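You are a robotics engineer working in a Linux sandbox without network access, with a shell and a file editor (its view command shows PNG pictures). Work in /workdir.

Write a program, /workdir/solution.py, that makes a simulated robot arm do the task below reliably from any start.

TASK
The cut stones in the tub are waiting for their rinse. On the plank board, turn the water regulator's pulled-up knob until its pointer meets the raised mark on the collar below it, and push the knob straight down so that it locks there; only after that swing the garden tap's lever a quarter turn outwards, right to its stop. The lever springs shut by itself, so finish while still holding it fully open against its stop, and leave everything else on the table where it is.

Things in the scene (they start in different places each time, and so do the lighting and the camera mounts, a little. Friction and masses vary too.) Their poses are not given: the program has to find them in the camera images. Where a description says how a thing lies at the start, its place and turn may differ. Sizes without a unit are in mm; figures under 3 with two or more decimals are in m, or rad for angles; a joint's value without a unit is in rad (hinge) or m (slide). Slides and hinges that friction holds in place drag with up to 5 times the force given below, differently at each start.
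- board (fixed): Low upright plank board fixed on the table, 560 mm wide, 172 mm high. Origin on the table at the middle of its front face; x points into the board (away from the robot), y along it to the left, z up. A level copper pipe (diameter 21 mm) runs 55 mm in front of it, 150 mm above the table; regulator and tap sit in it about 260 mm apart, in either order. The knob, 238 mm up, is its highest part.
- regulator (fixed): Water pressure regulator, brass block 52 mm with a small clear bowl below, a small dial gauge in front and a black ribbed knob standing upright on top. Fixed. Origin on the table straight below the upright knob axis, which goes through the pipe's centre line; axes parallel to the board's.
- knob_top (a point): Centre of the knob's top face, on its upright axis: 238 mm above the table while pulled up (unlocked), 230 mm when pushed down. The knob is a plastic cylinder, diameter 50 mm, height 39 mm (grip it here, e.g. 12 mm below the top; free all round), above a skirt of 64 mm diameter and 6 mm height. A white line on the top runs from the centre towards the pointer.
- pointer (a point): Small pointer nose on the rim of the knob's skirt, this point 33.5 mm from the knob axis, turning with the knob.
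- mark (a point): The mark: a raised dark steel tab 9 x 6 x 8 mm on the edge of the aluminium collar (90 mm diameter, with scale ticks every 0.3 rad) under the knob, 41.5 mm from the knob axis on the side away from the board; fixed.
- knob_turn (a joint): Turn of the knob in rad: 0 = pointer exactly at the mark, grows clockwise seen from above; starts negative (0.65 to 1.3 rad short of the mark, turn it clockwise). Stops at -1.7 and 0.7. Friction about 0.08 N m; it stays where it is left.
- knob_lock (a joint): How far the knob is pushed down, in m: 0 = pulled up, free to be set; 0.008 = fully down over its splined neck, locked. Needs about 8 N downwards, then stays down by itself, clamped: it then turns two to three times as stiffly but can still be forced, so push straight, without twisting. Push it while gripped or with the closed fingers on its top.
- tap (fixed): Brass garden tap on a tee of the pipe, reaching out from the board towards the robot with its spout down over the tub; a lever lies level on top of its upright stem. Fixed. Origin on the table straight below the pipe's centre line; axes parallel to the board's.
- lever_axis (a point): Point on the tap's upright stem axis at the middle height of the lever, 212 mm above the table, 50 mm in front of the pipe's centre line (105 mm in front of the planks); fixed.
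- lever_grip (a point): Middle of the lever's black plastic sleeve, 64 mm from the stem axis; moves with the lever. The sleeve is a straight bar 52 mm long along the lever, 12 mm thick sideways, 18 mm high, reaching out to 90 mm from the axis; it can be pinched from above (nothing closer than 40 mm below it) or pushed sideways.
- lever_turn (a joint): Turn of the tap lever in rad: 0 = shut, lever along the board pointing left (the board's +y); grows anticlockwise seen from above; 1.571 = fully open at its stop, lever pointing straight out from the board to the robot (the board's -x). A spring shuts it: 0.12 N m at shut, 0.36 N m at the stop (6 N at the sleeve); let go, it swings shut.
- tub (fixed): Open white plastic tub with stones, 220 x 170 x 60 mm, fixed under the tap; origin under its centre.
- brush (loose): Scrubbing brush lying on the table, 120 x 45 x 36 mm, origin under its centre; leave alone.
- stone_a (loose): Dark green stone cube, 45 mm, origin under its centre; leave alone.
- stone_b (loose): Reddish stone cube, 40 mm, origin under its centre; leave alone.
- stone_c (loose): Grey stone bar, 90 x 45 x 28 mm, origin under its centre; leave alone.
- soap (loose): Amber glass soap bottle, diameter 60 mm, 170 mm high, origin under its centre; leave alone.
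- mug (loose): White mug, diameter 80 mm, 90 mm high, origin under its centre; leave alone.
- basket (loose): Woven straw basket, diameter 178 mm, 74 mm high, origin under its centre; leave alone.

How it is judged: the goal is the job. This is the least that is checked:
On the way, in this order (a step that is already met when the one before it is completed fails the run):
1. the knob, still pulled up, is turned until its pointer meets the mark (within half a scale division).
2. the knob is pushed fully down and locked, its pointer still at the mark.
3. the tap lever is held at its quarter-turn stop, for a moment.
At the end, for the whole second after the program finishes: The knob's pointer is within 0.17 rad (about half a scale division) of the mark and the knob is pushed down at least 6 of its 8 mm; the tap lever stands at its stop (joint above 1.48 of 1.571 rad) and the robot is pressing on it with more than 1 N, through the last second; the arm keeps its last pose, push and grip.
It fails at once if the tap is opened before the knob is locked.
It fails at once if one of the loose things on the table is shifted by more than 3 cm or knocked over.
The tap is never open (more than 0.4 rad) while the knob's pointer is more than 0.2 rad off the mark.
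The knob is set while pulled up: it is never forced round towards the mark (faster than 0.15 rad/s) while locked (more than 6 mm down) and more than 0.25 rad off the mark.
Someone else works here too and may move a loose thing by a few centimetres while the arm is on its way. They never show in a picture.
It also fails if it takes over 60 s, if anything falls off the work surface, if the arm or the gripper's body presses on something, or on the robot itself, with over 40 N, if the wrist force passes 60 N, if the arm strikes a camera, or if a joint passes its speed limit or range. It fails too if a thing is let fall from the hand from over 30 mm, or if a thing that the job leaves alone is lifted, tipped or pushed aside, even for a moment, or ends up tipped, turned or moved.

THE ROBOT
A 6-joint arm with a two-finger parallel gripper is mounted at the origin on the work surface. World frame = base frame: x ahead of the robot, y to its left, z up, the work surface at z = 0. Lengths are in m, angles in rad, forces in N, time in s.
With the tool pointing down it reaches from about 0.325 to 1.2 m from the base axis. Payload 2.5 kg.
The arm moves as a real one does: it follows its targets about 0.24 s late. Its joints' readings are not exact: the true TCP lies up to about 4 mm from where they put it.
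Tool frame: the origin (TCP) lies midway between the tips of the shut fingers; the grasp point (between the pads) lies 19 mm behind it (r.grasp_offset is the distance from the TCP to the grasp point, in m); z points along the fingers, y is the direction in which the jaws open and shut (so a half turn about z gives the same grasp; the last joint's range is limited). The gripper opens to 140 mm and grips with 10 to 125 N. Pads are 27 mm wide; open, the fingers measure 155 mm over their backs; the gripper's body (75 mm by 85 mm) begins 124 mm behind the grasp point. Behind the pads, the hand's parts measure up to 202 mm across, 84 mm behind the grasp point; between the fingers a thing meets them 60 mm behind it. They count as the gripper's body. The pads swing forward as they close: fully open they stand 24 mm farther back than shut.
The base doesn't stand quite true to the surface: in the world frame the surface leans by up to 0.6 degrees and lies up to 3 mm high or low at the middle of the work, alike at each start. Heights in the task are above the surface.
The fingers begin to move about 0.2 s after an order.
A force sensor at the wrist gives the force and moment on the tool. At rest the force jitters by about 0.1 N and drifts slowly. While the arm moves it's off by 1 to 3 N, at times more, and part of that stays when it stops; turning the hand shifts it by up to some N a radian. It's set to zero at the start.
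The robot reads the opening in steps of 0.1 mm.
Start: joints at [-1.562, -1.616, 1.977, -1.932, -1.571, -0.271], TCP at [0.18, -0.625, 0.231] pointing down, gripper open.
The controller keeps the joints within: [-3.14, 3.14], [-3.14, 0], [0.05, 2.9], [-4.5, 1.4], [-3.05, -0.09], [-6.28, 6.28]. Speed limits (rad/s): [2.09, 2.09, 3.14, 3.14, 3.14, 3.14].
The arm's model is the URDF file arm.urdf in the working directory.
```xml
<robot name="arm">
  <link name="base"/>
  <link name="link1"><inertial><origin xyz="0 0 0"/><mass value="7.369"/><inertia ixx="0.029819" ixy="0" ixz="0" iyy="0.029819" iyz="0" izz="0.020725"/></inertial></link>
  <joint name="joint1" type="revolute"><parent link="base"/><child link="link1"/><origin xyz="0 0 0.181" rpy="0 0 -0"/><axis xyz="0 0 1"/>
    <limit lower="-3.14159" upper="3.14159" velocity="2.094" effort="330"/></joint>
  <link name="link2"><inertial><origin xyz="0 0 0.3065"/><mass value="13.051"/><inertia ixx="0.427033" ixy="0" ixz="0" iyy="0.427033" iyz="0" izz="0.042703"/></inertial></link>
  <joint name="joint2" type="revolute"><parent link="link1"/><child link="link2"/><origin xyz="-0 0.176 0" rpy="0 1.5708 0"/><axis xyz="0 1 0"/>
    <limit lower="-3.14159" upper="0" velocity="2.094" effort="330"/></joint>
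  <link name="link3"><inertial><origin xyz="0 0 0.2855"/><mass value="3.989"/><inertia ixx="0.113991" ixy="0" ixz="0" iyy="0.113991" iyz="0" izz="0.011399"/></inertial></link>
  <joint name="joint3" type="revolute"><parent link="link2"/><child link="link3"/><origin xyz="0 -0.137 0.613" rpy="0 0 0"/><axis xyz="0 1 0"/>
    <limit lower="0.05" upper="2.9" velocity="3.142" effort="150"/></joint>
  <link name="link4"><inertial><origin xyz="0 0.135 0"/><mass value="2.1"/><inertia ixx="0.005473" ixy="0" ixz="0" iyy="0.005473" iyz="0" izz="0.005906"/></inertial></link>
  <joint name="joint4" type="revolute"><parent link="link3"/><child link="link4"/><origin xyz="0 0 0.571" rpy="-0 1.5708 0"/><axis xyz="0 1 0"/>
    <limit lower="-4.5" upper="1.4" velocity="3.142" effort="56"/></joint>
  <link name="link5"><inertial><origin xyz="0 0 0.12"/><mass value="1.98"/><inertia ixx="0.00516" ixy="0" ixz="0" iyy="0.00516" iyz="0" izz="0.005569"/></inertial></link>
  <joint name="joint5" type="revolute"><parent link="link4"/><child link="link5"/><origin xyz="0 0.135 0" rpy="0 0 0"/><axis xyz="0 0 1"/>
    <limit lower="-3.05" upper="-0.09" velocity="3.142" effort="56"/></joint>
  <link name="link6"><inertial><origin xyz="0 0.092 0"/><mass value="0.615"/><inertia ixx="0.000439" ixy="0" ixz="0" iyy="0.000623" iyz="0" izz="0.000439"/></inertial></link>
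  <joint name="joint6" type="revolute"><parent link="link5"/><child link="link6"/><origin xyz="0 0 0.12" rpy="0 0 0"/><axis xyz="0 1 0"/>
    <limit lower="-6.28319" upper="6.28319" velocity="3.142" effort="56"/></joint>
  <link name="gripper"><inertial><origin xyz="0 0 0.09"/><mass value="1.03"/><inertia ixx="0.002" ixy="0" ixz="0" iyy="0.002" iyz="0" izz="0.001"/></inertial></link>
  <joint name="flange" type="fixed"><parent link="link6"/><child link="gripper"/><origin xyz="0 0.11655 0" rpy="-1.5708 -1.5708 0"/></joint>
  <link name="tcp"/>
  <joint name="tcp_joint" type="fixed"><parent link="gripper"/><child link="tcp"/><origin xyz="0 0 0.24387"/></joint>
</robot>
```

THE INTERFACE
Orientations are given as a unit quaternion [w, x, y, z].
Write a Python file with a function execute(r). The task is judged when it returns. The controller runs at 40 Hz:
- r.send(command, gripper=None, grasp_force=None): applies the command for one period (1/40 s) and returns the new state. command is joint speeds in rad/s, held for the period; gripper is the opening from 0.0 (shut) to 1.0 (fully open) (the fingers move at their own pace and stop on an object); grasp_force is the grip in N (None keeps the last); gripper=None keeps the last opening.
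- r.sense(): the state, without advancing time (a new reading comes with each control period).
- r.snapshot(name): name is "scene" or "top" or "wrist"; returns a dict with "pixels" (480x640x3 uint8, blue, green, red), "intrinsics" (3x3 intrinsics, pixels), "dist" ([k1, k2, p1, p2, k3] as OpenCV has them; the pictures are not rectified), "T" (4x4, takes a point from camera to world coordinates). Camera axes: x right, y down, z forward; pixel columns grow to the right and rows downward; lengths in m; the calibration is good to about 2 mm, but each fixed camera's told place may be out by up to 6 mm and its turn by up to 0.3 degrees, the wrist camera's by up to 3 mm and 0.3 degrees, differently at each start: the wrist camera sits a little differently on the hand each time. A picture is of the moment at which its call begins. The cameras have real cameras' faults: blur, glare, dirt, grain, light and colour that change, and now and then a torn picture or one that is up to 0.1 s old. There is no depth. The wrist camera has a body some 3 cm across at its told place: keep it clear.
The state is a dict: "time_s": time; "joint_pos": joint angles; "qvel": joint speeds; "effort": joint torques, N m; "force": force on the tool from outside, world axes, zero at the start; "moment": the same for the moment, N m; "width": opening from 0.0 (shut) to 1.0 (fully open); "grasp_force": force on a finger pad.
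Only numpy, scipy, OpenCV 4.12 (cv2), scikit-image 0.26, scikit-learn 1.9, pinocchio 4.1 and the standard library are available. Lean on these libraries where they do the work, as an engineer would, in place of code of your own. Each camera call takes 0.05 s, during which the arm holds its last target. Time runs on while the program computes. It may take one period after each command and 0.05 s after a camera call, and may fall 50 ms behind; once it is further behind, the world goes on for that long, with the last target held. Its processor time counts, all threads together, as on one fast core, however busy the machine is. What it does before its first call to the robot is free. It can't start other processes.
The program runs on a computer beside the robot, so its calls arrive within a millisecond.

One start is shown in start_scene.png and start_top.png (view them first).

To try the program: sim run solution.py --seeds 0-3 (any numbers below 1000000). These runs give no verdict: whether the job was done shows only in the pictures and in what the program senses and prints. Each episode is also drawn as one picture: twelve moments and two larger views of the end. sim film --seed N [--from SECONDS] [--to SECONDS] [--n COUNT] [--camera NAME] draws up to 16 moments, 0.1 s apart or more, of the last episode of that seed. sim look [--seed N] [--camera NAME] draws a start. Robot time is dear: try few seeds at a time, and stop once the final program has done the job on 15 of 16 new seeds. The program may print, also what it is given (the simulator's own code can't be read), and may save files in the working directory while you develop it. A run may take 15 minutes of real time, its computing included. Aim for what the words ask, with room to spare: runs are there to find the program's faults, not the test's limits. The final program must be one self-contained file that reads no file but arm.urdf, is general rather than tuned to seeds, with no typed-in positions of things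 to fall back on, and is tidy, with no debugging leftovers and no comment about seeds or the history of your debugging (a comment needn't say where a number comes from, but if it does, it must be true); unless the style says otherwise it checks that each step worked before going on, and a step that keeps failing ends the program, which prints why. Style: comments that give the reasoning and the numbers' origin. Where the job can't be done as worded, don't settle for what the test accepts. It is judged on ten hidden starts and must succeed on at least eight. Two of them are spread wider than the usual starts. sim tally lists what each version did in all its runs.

View /workdir/start_scene.png

View /workdir/start_top.png

```bash
cd /workdir; ls -la; sim --help; nproc; cat arm.urdf | head -5
```

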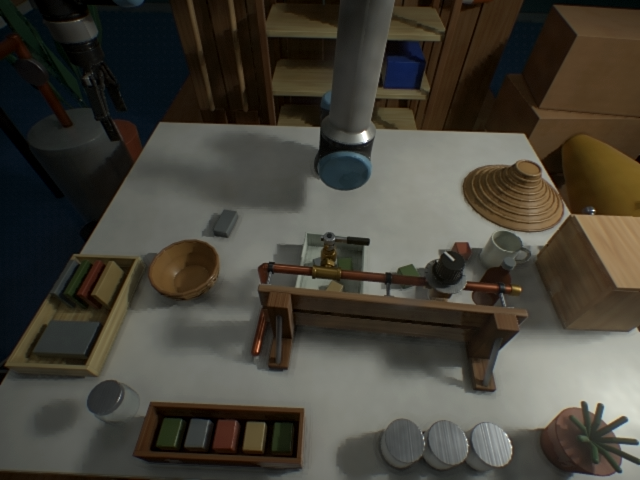

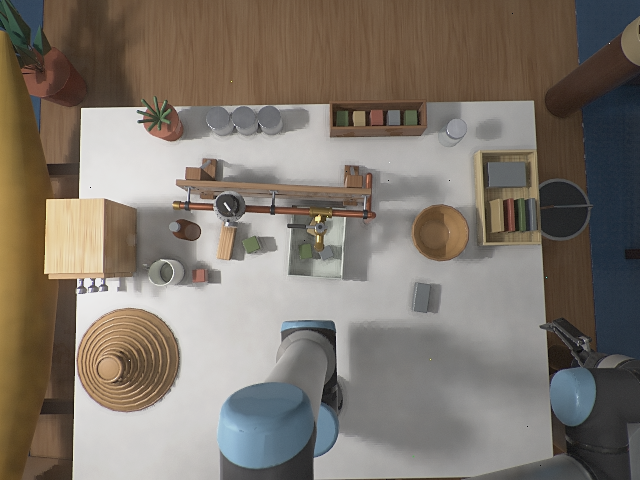

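```text
total 752
drwxr-xr-x  3 agent agent   4096 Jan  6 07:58 .
drwxr-xr-x 23 root  root    4096 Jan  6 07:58 ..
-rw-r--r--  1 agent agent   2862 Jan  1  1970 arm.urdf
drwxr-xr-x  2 agent agent   4096 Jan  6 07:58 pics
-rw-r--r--  1 agent agent 351350 Jan  1  1970 start_scene.png
-rw-r--r--  1 agent agent 400711 Jan  1  1970 start_top.png
usage: sim [-h] {run,look,film,tally} ...

positional arguments:
  {run,look,film,tally}

options:
  -h, --help            show this help message and exit
4
<robot name="arm">
  <link name="base"/>
  <link name="link1"><inertial><origin xyz="0 0 0"/><mass value="7.369"/><inertia ixx="0.029819" ixy="0" ixz="0" iyy="0.029819" iyz="0" izz="0.020725"/></inertial></link>
  <joint name="joint1" type="revolute"><parent link="base"/><child link="link1"/><origin xyz="0 0 0.181" rpy="0 0 -0"/><axis xyz="0 0 1"/>
    <limit lower="-3.14159" upper="3.14159" velocity="2.094" effort="330"/></joint>
```

```bash
cd /workdir; sim run --help; sim look --help; sim film --help; for s in 1 2 3 4 5 6; do sim look --seed $s --camera top; done; ls pics
```

```text
usage: sim run [-h] [--seeds SEEDS] [--film] program

positional arguments:
  program

options:
  -h, --help     show this help message and exit
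  --seeds SEEDS
  --film
usage: sim look [-h] [--seed SEED] [--camera CAMERA]

options:
  -h, --help       show this help message and exit
  --seed SEED
  --camera CAMERA
usage: sim film [-h] [--seed SEED] [--from START] [--to STOP] [--n N]
                [--camera CAMERA]

options:
  -h, --help       show this help message and exit
  --seed SEED
  --from START
  --to STOP
  --n N
  --camera CAMERA
picture: /workdir/pics/look_1.png
picture: /workdir/pics/look_2.png
picture: /workdir/pics/look_3.png
picture: /workdir/pics/look_4.png
picture: /workdir/pics/look_5.png
picture: /workdir/pics/look_6.png
look_1.png
look_2.png
look_3.png
look_4.png
look_5.png
look_6.png
```

```bash
cd /workdir; python3 -c "
import cv2,numpy as np
im=[cv2.imread(f'pics/look_{i}.png') for i in range(1,7)]
print(im[0].shape)
cv2.imwrite('m.png',np.vstack([np.hstack(im[i:i+2]) for i in (0,2,4)]))"
```

View /workdir/m.png

```text
(480, 640, 3)
```

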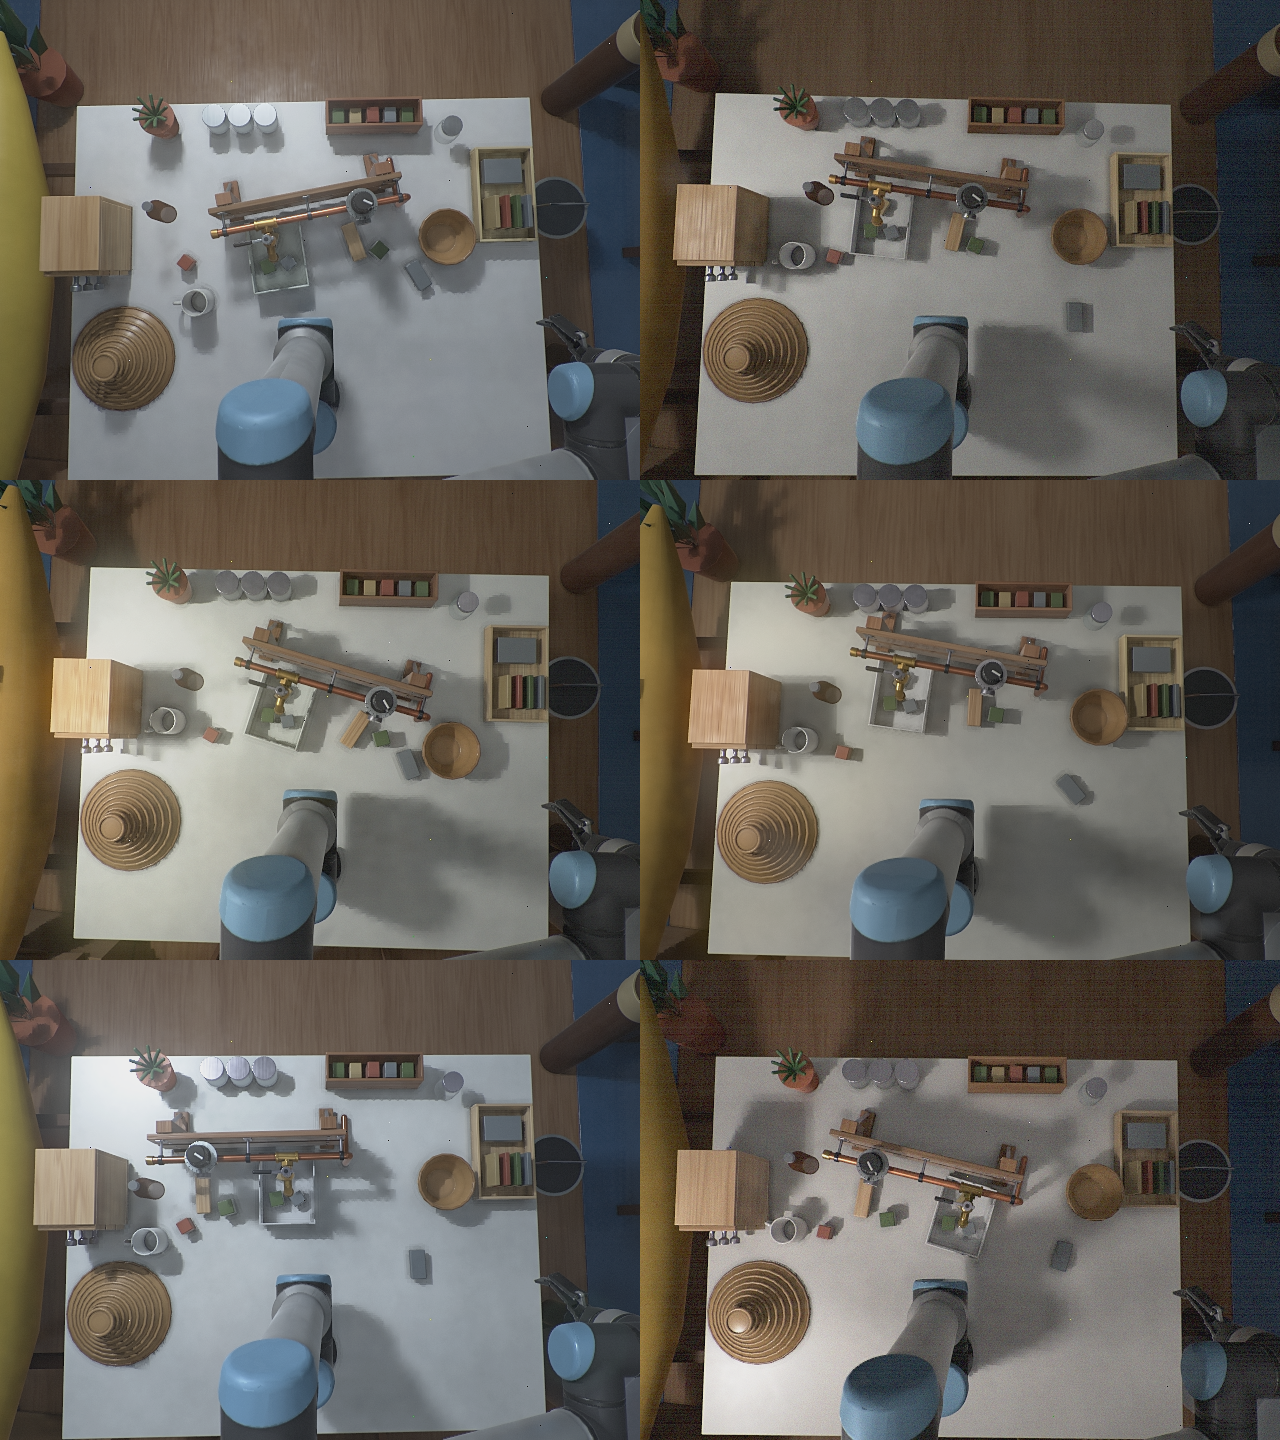

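```bash
cd /workdir; mkdir -p d; cat > probe.py <<'E'
import numpy as np, pickle, pinocchio as pin
np.set_printoptions(precision=4,suppress=True)
def execute(r):
    m=pin.buildModelFromUrdf('arm.urdf');d=m.createData()
    s=r.sense();print(s)
    pin.framesForwardKinematics(m,d,np.array(s['joint_pos']));T=d.oMf[m.getFrameId('tcp')].homogeneous
    print(T, r.grasp_offset)
    o={}
    for c in ('top','scene','wrist'):
        p=r.snapshot(c);o[c]=p
        print(c,p['intrinsics'],p['dist'],p['T'],p.keys())
    print(np.linalg.inv(T)@p['T'])
    pickle.dump(o,open('d/probe.pkl','wb'))
    import cv2;cv2.imwrite('d/w.png',p['pixels'])
E
sim run probe.py --seeds 0; ls pics
```

View /workdir/d/w.png

```text
seed 0: ran (1.45 s)
  peaks (forces smoothed over 0.04 s; joint_speed as a share of its limit): {'wrist_N': 0.03, 'joint_speed': 0.0}
  printed:
    {'time_s': 0.0, 'joint_pos': array([-1.562 , -1.6163,  1.9774, -1.9319, -1.5708, -0.271 ]), 'qvel': array([ 0.0012, -0.0006, -0.0021, -0.0013, -0.0014, -0.0001]), 'effort': array([  0.2296, -39.8462, -44.763 ,  -4.2904,   0.0144,   0.0087]), 'force': array([0., 0., 0.]), 'moment': array([-0.0001, -0.0011,  0.0007]), 'grasp_force': 0.0, 'width': 1.0003499999999999}
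    [[ 0.2762 -0.9611 -0.      0.1795]
     [-0.9611 -0.2762  0.     -0.6247]
     [-0.      0.     -1.      0.2312]
     [ 0.      0.      0.      1.    ]] 0.0188
    top [[410.0533   0.     319.5   ]
     [  0.     410.0533 239.5   ]
     [  0.       0.       1.    ]] [0. 0. 0. 0. 0.] [[-0.0073 -0.9982  0.0588  0.4122]
     [-1.      0.0072 -0.0031 -0.0448]
     [ 0.0027 -0.0588 -0.9983  1.293 ]
     [ 0.      0.      0.      1.    ]] dict_keys(['pixels', 'intrinsics', 'dist', 'T'])
    scene [[346.98     0.     322.0533]
     [  0.     346.98   235.42  ]
     [  0.       0.       1.    ]] [0. 0. 0. 0. 0.] [[ 0.0179  0.7952 -0.6061  0.9881]
     [ 0.9998 -0.0111  0.0149 -0.0467]
     [ 0.0051 -0.6063 -0.7952  0.8334]
     [ 0.      0.      0.      1.    ]] dict_keys(['pixels', 'intrinsics', 'dist', 'T'])
    wrist [[333.7333   0.     319.5   ]
     [  0.     338.4667 239.5   ]
     [  0.       0.       1.    ]] [-0.0428 -0.001   0.      0.      0.    ] [[-0.9613 -0.2666 -0.0697  0.215 ]
     [-0.2756  0.9301  0.243  -0.7022]
     [ 0.0001  0.2528 -0.9675  0.455 ]
     [ 0.      0.      0.      1.    ]] dict_keys(['pixels', 'intrinsics', 'dist', 'T'])
    [[-0.0006 -0.9675 -0.2528  0.0843]
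     [ 1.     -0.0006 -0.0001 -0.0127]
     [-0.0001 -0.2528  0.9675 -0.2238]
     [ 0.      0.      0.      1.    ]]
1 run
look_1.png
look_2.png
look_3.png
look_4.png
look_5.png
look_6.png
```

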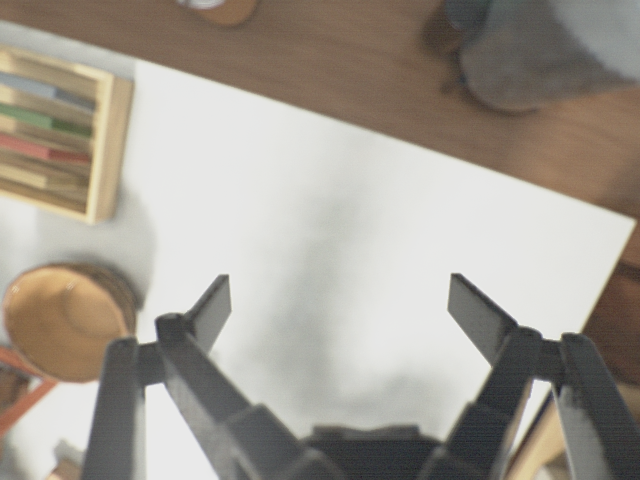

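```bash
cd /workdir; for s in $(seq 7 40); do sim look --seed $s --camera top >/dev/null; done; mkdir -p tops; cp pics/look_*.png tops/; python3 -c "
import cv2,numpy as np
im=[cv2.resize(cv2.imread(f'tops/look_{i}.png')[115:295,135:445],None,fx=2,fy=2,interpolation=cv2.INTER_CUBIC) for i in range(1,13)]
cv2.imwrite('m.png',np.vstack([np.hstack(im[i:i+3]) for i in (0,3,6,9)]))"
```

View /workdir/m.png

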